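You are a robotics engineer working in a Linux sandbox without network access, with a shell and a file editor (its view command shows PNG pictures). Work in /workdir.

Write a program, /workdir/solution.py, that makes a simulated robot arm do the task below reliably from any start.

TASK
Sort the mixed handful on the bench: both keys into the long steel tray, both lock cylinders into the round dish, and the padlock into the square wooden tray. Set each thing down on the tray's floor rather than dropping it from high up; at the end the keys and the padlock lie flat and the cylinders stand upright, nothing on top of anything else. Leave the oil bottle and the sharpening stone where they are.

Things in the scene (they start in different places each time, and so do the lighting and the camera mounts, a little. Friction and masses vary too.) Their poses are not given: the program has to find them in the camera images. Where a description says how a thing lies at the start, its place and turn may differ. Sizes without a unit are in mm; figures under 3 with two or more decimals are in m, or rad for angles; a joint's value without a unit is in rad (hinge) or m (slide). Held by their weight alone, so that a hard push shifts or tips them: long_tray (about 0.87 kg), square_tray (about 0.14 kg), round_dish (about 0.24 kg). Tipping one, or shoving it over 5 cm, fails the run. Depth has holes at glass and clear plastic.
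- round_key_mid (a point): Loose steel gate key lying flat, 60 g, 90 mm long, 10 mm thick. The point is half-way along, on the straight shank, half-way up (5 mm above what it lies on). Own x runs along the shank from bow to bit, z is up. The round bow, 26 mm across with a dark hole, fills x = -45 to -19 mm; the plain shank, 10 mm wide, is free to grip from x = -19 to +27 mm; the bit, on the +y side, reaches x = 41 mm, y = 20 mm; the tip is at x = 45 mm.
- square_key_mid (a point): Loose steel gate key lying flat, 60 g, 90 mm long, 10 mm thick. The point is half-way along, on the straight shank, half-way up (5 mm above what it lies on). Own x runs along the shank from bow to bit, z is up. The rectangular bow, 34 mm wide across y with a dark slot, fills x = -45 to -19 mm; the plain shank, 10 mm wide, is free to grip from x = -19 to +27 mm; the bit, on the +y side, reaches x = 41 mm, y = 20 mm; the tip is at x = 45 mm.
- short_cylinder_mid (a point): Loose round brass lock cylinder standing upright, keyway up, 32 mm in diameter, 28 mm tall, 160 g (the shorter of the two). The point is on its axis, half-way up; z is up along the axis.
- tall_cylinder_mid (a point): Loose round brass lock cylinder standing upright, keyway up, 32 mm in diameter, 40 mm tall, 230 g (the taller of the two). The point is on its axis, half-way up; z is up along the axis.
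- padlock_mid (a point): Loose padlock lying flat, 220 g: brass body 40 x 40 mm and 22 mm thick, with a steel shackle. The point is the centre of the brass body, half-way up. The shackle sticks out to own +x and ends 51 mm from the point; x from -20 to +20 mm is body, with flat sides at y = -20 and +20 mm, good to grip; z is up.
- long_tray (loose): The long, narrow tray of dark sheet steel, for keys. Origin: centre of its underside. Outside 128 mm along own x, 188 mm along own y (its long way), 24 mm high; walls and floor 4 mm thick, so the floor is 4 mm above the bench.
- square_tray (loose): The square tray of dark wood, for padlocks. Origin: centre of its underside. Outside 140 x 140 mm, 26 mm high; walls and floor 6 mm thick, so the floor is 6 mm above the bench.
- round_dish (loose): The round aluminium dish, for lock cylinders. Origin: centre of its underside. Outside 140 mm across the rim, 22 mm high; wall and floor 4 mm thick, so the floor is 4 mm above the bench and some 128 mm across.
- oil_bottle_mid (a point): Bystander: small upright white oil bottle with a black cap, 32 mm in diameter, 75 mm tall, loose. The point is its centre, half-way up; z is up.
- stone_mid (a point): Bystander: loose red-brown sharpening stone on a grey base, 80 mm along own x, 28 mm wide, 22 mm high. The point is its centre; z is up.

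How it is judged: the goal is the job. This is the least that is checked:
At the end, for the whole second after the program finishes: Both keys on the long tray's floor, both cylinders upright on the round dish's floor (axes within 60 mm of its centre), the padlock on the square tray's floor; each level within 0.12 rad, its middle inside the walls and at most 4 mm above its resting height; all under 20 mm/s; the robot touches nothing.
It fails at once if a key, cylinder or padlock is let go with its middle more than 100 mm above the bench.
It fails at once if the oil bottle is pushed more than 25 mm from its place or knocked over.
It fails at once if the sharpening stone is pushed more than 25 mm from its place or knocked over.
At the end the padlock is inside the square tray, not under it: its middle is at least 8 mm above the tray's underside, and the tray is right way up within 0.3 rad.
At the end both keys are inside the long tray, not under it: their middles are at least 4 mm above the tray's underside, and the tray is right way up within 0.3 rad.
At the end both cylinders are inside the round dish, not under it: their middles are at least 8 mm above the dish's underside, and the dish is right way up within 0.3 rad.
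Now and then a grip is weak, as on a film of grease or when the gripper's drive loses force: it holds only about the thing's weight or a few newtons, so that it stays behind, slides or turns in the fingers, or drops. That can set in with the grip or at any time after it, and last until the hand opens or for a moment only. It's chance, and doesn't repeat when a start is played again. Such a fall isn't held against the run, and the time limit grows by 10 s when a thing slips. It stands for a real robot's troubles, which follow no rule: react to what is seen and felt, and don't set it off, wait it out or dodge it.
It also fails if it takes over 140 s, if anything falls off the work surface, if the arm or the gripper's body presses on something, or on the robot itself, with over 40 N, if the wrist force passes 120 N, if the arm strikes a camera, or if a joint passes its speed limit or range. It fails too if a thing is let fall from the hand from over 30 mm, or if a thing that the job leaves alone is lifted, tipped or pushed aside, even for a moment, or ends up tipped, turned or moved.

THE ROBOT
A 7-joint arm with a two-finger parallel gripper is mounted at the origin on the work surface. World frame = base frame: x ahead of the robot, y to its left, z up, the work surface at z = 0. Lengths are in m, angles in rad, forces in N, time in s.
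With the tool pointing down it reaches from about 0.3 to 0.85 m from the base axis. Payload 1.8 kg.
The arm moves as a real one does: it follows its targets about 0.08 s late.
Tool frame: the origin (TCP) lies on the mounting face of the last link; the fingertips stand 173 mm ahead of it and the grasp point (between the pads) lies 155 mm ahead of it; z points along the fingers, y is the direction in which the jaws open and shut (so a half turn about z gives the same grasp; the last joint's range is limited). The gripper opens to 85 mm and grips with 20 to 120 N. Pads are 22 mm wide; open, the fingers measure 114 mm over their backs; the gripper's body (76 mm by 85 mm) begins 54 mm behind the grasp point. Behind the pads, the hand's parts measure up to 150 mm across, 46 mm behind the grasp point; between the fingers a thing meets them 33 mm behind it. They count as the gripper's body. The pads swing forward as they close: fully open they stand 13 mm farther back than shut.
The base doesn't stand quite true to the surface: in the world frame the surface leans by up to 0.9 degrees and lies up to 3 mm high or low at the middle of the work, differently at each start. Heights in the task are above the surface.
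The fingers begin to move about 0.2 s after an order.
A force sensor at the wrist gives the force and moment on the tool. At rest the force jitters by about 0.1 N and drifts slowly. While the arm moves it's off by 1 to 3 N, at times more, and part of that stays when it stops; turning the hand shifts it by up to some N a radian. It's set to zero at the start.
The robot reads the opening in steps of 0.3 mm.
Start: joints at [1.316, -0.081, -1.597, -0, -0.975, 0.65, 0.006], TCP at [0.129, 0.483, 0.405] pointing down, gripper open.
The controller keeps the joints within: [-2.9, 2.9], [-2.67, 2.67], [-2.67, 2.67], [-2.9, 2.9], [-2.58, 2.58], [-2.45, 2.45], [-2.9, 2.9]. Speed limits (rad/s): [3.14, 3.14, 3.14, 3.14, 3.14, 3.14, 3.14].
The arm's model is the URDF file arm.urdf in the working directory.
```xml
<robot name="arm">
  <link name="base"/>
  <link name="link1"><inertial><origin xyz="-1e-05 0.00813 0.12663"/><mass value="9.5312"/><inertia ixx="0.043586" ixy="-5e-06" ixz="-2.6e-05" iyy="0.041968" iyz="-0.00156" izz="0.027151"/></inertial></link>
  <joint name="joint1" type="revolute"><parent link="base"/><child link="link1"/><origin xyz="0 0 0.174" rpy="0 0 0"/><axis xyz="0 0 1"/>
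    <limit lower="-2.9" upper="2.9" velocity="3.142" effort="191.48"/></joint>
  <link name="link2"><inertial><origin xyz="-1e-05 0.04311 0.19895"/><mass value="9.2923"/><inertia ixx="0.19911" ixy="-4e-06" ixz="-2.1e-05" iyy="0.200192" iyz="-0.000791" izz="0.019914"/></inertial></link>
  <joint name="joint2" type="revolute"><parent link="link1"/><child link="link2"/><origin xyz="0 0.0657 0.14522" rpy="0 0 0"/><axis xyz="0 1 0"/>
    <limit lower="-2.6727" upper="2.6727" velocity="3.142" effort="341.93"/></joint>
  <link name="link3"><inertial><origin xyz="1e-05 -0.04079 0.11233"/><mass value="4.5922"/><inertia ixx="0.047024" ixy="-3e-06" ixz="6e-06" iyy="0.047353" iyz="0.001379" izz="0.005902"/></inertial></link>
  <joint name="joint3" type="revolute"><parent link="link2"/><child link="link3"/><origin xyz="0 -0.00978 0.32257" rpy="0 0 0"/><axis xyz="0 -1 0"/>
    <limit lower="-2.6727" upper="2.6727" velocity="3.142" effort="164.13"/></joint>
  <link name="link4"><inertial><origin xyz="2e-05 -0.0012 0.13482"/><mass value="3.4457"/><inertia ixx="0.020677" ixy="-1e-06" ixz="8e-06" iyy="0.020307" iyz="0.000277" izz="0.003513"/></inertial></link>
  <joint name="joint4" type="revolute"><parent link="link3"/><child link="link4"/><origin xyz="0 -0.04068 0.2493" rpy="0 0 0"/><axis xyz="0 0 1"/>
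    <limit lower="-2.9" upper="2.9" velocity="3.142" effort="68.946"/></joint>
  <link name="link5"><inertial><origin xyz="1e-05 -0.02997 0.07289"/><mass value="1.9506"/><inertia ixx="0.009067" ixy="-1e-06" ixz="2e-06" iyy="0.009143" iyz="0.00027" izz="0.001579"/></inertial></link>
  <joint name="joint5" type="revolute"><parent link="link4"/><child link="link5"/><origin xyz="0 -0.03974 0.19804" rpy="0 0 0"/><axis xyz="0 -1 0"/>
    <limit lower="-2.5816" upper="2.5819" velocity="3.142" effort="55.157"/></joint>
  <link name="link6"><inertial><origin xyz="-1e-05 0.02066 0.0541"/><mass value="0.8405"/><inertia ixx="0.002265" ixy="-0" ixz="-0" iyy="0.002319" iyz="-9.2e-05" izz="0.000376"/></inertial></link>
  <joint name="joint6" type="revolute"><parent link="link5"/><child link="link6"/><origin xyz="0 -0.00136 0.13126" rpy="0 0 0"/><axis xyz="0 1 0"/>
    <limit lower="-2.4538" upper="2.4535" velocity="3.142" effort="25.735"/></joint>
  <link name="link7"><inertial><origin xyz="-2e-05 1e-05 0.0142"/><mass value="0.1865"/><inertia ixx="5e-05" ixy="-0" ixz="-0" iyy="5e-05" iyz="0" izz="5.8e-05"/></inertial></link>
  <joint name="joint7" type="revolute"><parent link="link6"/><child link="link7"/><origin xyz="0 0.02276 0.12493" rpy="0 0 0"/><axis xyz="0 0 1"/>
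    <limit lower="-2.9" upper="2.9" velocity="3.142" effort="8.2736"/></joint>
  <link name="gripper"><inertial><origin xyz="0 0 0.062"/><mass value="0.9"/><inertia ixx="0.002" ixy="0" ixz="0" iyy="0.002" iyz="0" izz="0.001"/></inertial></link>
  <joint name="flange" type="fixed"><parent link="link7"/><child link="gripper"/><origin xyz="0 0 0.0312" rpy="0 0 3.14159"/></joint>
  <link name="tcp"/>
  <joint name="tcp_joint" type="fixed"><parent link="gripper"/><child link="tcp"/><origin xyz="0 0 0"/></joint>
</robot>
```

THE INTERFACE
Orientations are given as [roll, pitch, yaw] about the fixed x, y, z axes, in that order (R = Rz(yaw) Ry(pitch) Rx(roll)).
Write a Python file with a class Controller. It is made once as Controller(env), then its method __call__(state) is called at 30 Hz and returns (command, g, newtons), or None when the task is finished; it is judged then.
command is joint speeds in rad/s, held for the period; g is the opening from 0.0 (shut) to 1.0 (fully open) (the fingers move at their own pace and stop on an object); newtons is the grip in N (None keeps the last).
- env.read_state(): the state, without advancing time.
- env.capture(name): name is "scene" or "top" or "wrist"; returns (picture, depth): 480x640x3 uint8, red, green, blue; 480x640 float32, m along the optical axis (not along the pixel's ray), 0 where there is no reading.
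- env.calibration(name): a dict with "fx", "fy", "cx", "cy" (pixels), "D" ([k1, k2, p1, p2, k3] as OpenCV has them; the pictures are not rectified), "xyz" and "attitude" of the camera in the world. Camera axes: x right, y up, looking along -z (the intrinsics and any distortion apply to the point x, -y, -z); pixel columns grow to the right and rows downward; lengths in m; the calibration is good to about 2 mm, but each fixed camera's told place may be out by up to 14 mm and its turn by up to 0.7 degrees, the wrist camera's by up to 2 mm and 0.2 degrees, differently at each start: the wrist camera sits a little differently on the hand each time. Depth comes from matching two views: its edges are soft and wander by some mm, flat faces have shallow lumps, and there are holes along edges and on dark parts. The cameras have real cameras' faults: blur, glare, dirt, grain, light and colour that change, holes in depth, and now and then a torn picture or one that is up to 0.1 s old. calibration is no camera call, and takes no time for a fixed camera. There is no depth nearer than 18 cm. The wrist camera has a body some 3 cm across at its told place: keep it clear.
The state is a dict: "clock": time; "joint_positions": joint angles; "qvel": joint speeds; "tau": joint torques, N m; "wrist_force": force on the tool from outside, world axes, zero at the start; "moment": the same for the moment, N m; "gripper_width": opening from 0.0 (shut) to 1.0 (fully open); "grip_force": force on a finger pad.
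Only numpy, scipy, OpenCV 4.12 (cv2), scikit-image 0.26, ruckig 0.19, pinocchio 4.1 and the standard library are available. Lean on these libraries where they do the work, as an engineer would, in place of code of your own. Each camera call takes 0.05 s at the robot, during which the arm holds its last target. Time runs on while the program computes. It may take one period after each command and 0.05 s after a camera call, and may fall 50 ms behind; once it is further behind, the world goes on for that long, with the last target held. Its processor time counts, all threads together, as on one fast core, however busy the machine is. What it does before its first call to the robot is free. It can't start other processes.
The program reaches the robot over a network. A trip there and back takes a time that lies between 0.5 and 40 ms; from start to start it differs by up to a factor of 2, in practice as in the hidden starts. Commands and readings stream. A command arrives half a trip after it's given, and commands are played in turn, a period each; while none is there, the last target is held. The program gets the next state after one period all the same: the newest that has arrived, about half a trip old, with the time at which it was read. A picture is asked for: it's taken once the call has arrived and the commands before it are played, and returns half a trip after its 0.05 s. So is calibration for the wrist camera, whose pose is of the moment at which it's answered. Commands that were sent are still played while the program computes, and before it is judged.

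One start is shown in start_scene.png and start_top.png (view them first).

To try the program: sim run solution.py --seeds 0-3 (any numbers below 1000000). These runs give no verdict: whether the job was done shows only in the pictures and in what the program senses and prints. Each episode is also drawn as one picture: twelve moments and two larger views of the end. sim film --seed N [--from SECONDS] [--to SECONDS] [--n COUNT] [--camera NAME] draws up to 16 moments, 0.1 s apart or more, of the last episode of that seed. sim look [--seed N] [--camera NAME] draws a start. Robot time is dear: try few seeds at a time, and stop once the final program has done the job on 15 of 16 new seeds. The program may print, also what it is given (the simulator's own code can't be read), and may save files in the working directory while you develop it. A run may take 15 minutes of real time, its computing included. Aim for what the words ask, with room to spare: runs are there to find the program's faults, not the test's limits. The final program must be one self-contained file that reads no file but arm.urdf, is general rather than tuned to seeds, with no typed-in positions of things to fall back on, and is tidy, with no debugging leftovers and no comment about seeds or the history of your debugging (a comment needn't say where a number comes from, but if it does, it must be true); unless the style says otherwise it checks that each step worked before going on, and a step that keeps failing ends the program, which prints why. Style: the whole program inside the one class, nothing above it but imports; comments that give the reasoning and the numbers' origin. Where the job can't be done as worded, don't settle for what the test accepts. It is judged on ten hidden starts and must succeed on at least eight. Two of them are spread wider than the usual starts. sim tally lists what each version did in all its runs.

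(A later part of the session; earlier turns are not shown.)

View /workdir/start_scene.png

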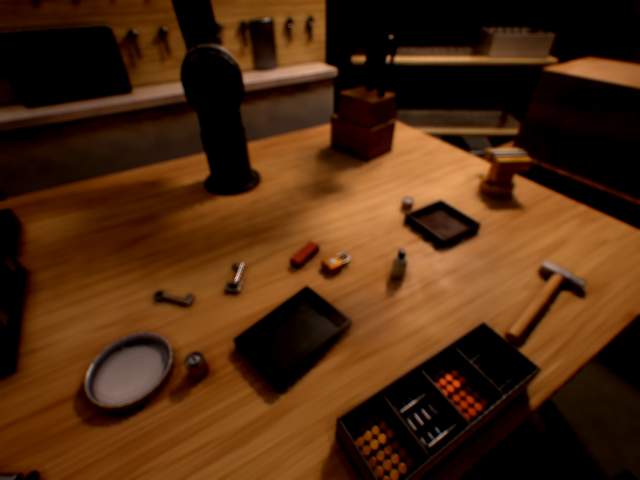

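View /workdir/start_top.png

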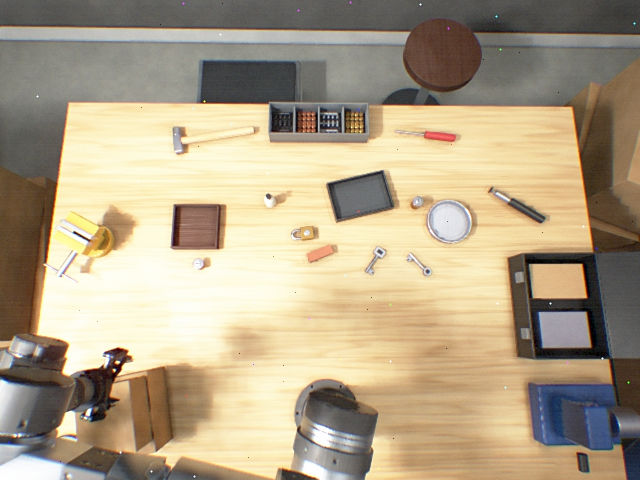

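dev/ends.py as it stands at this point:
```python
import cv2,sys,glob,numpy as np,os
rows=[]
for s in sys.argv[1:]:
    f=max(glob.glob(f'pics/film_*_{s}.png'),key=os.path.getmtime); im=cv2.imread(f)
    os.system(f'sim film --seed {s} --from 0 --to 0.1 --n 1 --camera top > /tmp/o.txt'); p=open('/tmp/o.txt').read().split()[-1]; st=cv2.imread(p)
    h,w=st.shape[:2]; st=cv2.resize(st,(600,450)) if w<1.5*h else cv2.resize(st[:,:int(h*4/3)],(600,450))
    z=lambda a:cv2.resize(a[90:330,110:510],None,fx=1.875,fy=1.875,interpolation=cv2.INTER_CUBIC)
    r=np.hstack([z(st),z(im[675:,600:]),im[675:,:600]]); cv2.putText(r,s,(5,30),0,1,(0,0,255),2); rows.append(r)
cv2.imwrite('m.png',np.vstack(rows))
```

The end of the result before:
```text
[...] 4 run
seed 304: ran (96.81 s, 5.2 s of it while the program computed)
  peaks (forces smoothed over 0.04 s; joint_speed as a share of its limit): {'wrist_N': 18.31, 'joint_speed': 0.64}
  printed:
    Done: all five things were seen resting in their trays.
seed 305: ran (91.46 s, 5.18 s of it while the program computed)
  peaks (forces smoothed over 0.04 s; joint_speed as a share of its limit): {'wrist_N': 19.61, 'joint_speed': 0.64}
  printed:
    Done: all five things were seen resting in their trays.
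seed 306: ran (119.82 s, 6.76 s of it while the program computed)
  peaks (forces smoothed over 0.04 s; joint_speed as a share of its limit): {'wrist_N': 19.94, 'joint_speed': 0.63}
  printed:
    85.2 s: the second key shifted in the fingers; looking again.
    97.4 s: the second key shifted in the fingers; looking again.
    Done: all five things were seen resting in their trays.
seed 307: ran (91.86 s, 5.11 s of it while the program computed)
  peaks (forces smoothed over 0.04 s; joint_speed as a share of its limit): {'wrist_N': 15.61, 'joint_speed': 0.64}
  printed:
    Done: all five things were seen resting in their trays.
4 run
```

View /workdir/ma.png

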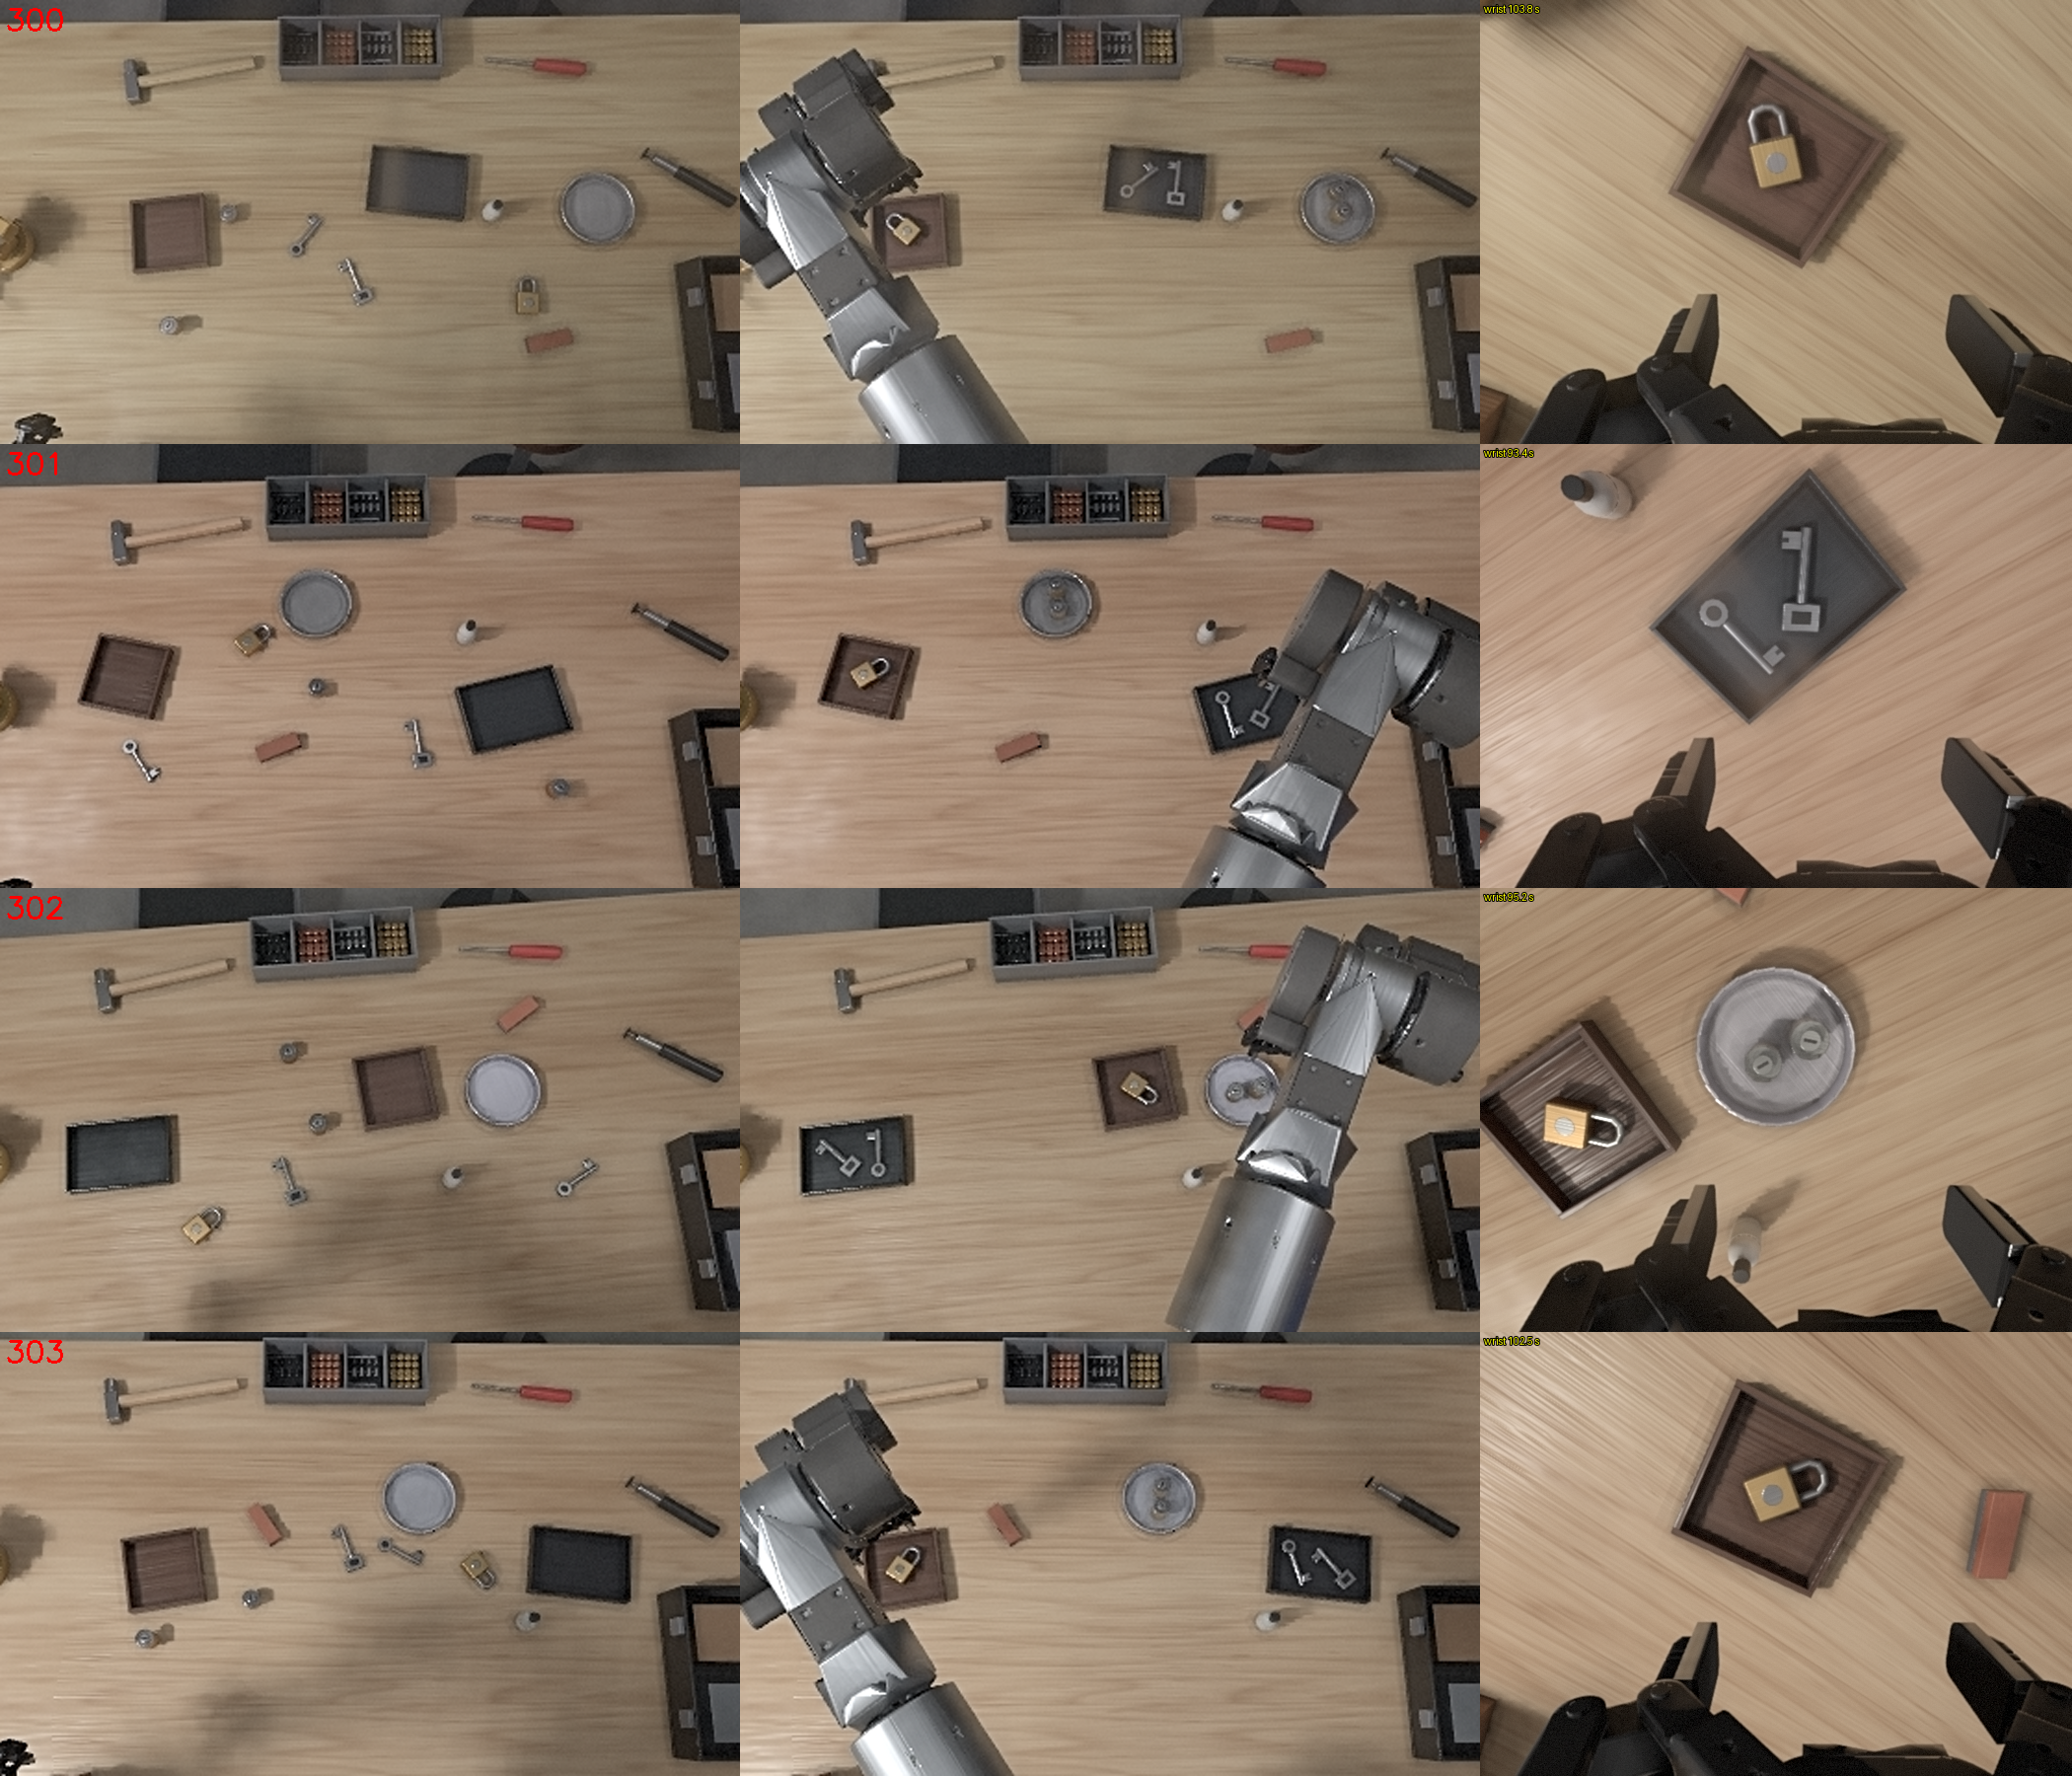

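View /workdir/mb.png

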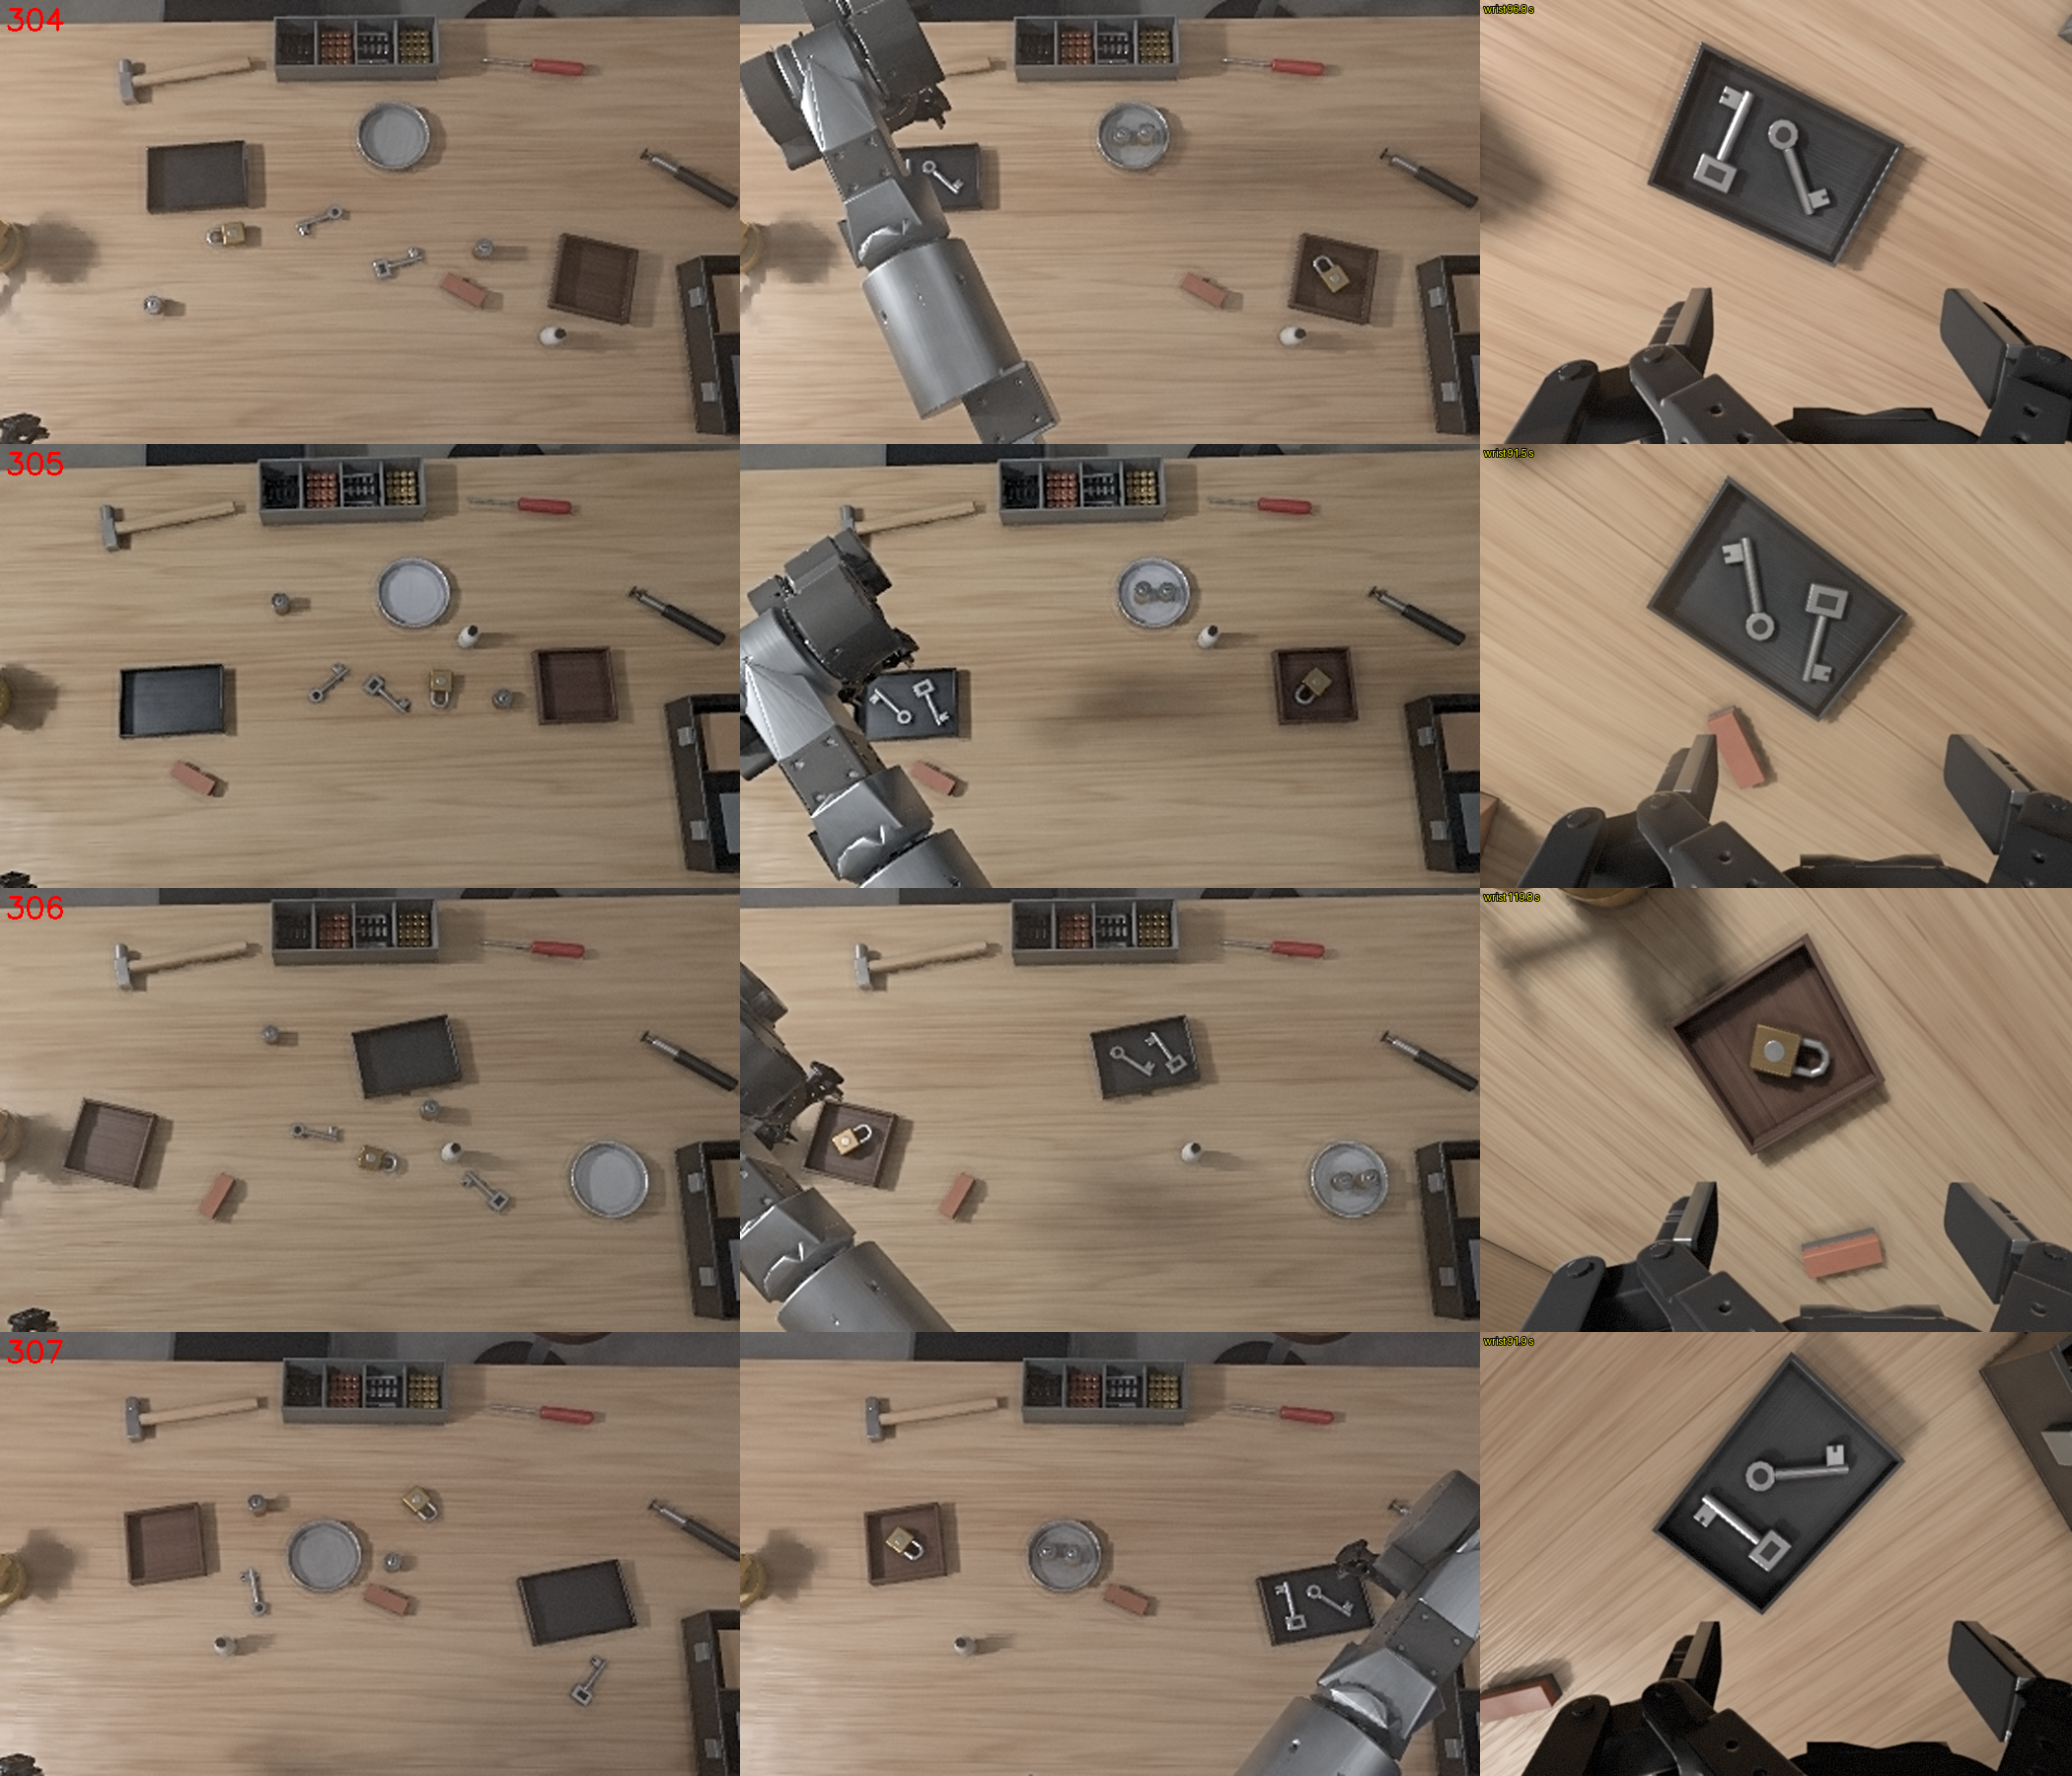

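```bash
cd /workdir; sim run solution.py --seeds 308-311 | grep -v drawn; python3 dev/ends.py 308 309 310 311; cp m.png ma.png; sim run solution.py --seeds 312-315 | grep -v drawn; python3 dev/ends.py 312 313 314 315; cp m.png mb.png
```

View /workdir/ma.png

View /workdir/mb.png

```text
seed 308: ran (100.58 s, 5.72 s of it while the program computed)
  peaks (forces smoothed over 0.04 s; joint_speed as a share of its limit): {'wrist_N': 17.63, 'joint_speed': 0.63}
  printed:
    21.1 s: the second key shifted in the fingers; looking again.
    Done: all five things were seen resting in their trays.
seed 309: ran (98.6 s, 5.6 s of it while the program computed)
  peaks (forces smoothed over 0.04 s; joint_speed as a share of its limit): {'wrist_N': 19.81, 'joint_speed': 0.64}
  printed:
    62.9 s: the short cylinder shifted in the fingers; looking again.
    Done: all five things were seen resting in their trays.
seed 310: ran (94.92 s, 5.01 s of it while the program computed)
  peaks (forces smoothed over 0.04 s; joint_speed as a share of its limit): {'wrist_N': 19.2, 'joint_speed': 0.64}
  printed:
    Done: all five things were seen resting in their trays.
seed 311: ran (103.01 s, 5.34 s of it while the program computed)
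  peaks (forces smoothed over 0.04 s; joint_speed as a share of its limit): {'wrist_N': 20.5, 'joint_speed': 0.64}
  printed:
    35.5 s: the short cylinder shifted in the fingers; looking again.
    Done: all five things were seen resting in their trays.
4 run
seed 312: ran (101.32 s, 5.36 s of it while the program computed)
  peaks (forces smoothed over 0.04 s; joint_speed as a share of its limit): {'wrist_N': 21.77, 'joint_speed': 0.64}
  printed:
    49.9 s: the padlock shifted in the fingers; looking again.
    Done: all five things were seen resting in their trays.
seed 313: ran (93.67 s, 5.07 s of it while the program computed)
  peaks (forces smoothed over 0.04 s; joint_speed as a share of its limit): {'wrist_N': 15.81, 'joint_speed': 0.64}
  printed:
    Done: all five things were seen resting in their trays.
seed 314: ran (99.67 s, 5.83 s of it while the program computed)
  peaks (forces smoothed over 0.04 s; joint_speed as a share of its limit): {'wrist_N': 18.63, 'joint_speed': 0.64}
  printed:
    50.8 s: the first key shifted in the fingers; looking again.
    Done: all five things were seen resting in their trays.
seed 315: ran (93.62 s, 5.04 s of it while the program computed)
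  peaks (forces smoothed over 0.04 s; joint_speed as a share of its limit): {'wrist_N': 16.82, 'joint_speed': 0.64}
  printed:
    Done: all five things were seen resting in their trays.
4 run
```

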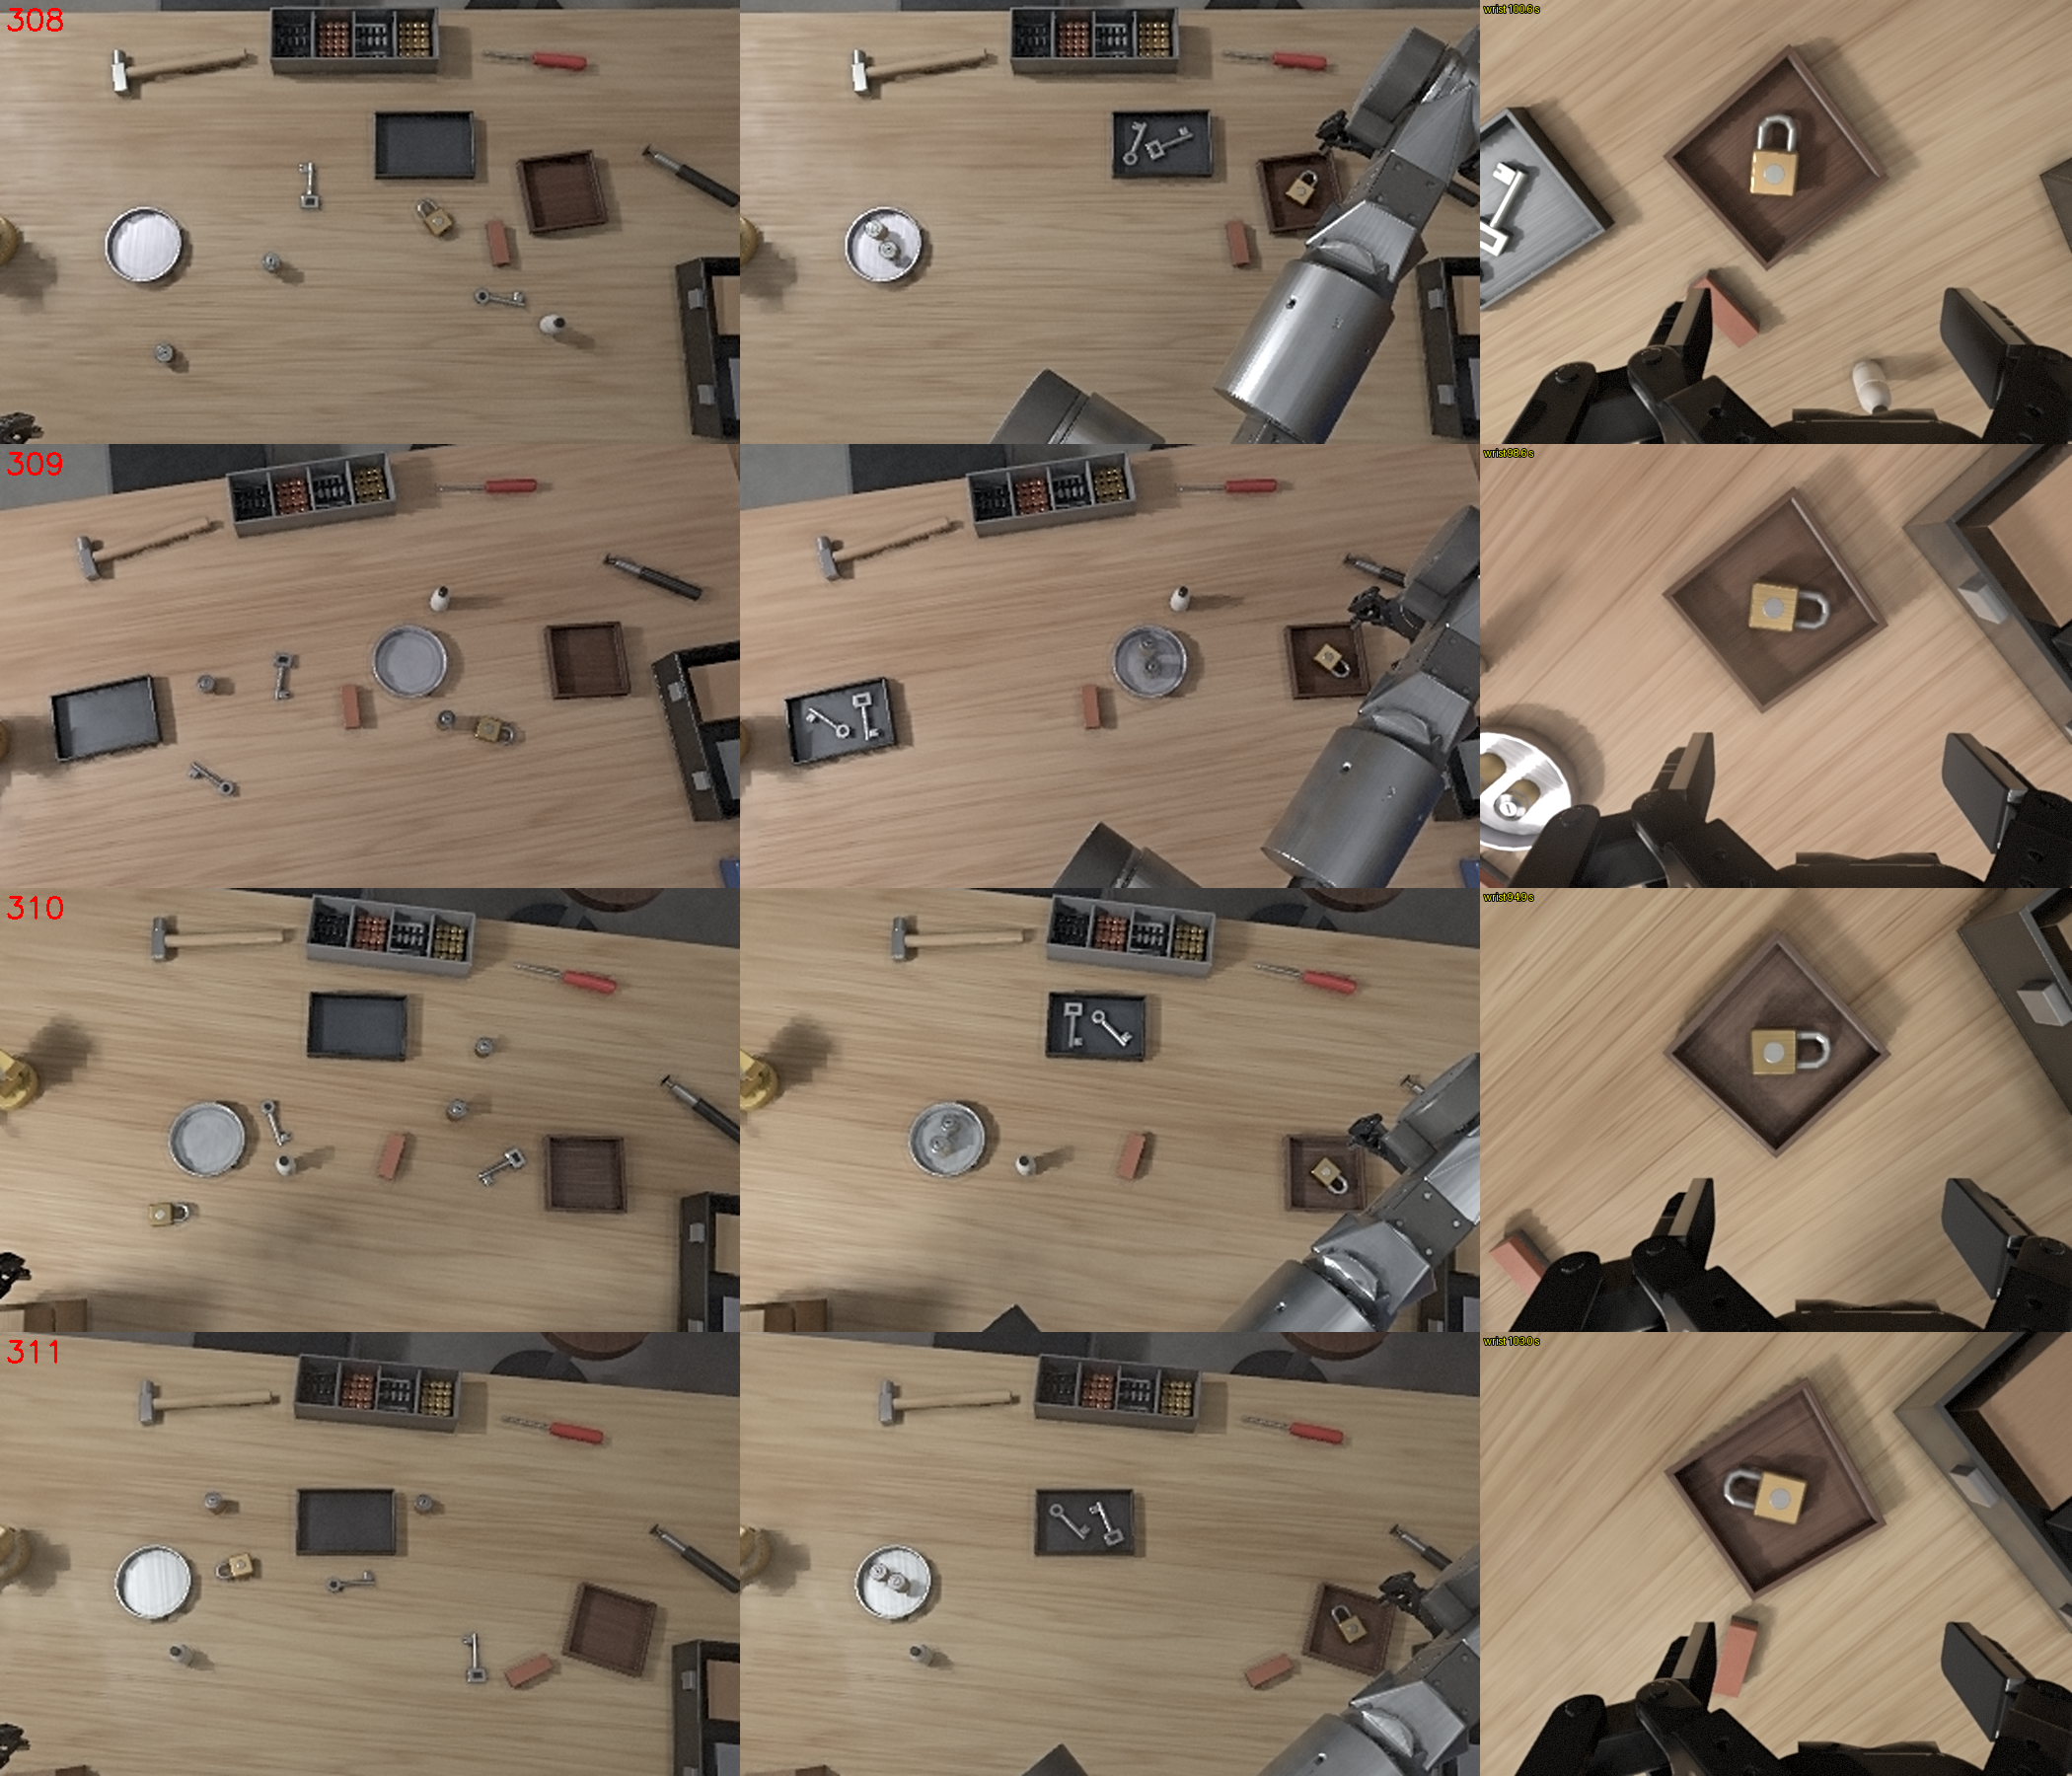

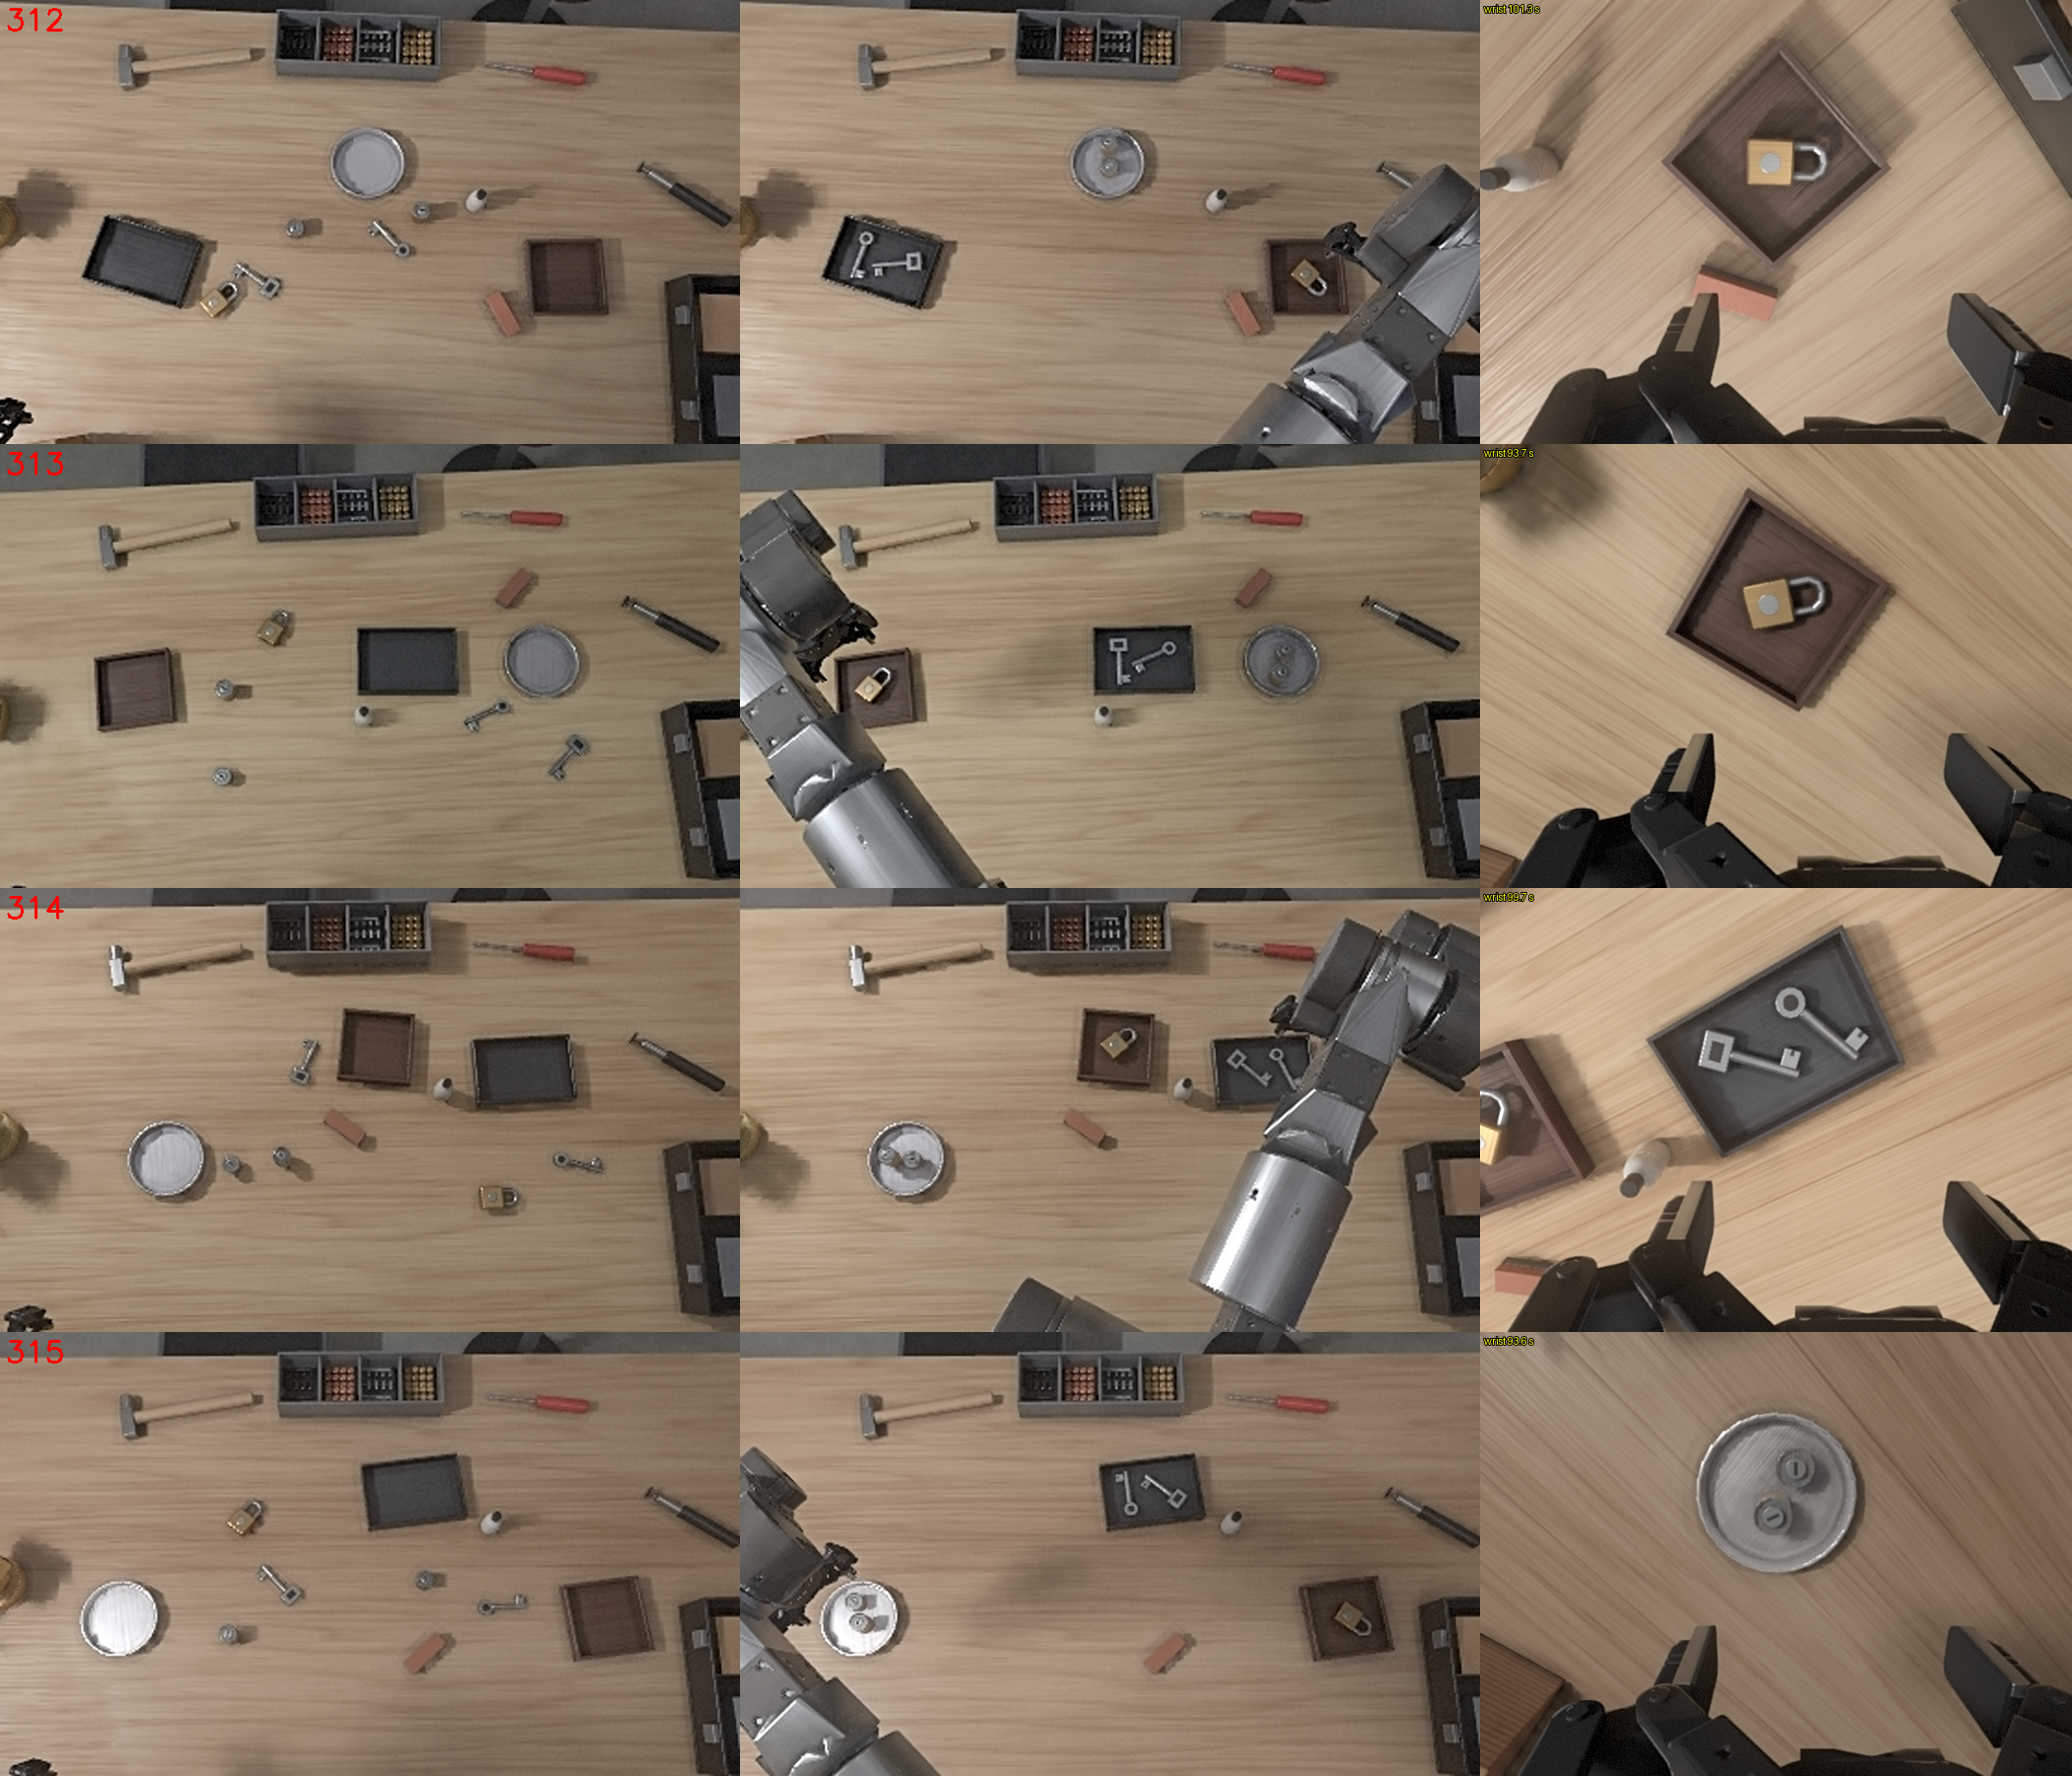

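```bash
cd /workdir; sim film --seed 308 --from 0 --to 100.5 --n 2 --camera scene | tee /tmp/o.txt; cp $(awk '{print $NF}' /tmp/o.txt) /tmp/c.png; sim tally solution.py; rm -rf m.png ma.png mb.png data dev __pycache__; ls; grep -n -i -E "seed|debug|open\(|pickle" solution.py
```

View /tmp/c.png

```text
picture: /workdir/pics/part_24_308.png
versions 1-1: 1 runs
version 2, dev/probe1.py: 2 runs, on seeds 1,5; peak wrist force 20 N, highest fall 0 mm, largest shift of a thing to be left alone 0 mm
version 3, dev/run.py: 2 runs, on seeds 0-1; peak wrist force 20 N, highest fall 1 mm, largest shift of a thing to be left alone 0 mm
version 4, dev/run.py: 1 runs, on seeds 5; peak wrist force 22 N, highest fall 0 mm, largest shift of a thing to be left alone 0 mm
version 5, dev/run.py: 1 runs, on seeds 5; peak wrist force 20 N, highest fall 0 mm, largest shift of a thing to be left alone 0 mm
version 6, dev/run.py: 1 runs, on seeds 0; peak wrist force 19 N, highest fall 3 mm, largest shift of a thing to be left alone 0 mm
version 7, dev/run.py: 1 runs, on seeds 0; peak wrist force 21 N, highest fall 0 mm, largest shift of a thing to be left alone 0 mm
version 8, dev/run.py: 3 runs, on seeds 2-4; peak wrist force 19 N, highest fall 0 mm, largest shift of a thing to be left alone 0 mm
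version 9, solution.py: 4 runs, on seeds 100-103; peak wrist force 22 N, highest fall 0 mm, largest shift of a thing to be left alone 0 mm
version 10, solution.py: 4 runs, on seeds 200-203; peak wrist force 21 N, highest fall 0 mm, largest shift of a thing to be left alone 0 mm
version 11, dev/run.py: 1 runs, on seeds 203; peak wrist force 2 N, highest fall 0 mm, largest shift of a thing to be left alone 0 mm
version 12, dev/run.py: 1 runs, on seeds 203; peak wrist force 2 N, highest fall 0 mm, largest shift of a thing to be left alone 0 mm
version 13, solution.py as it stands: 16 runs, on seeds 300-315; peak wrist force 22 N, highest fall 0 mm, largest shift of a thing to be left alone 0 mm
arm.urdf
m2.png
pics
solution.py
start_scene.png
start_top.png
```

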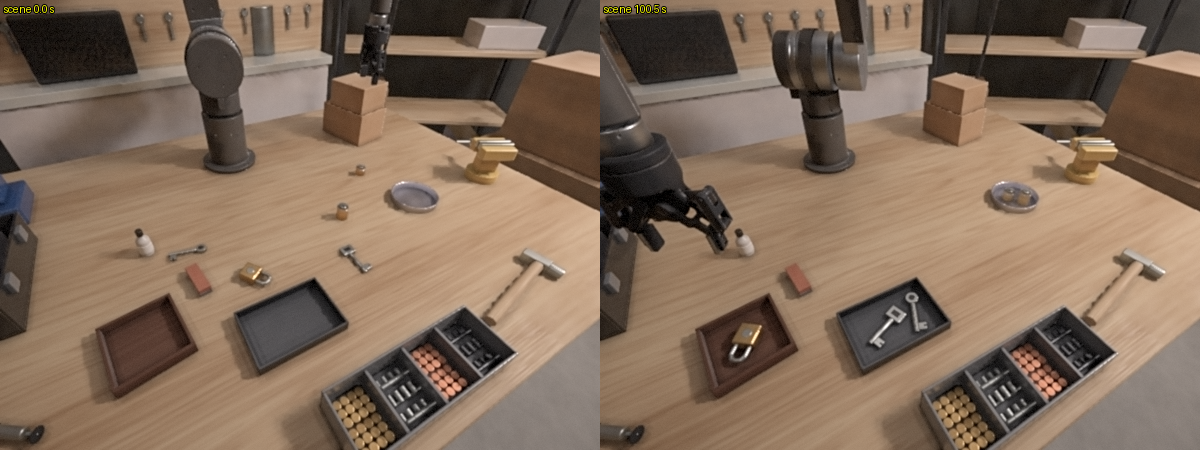

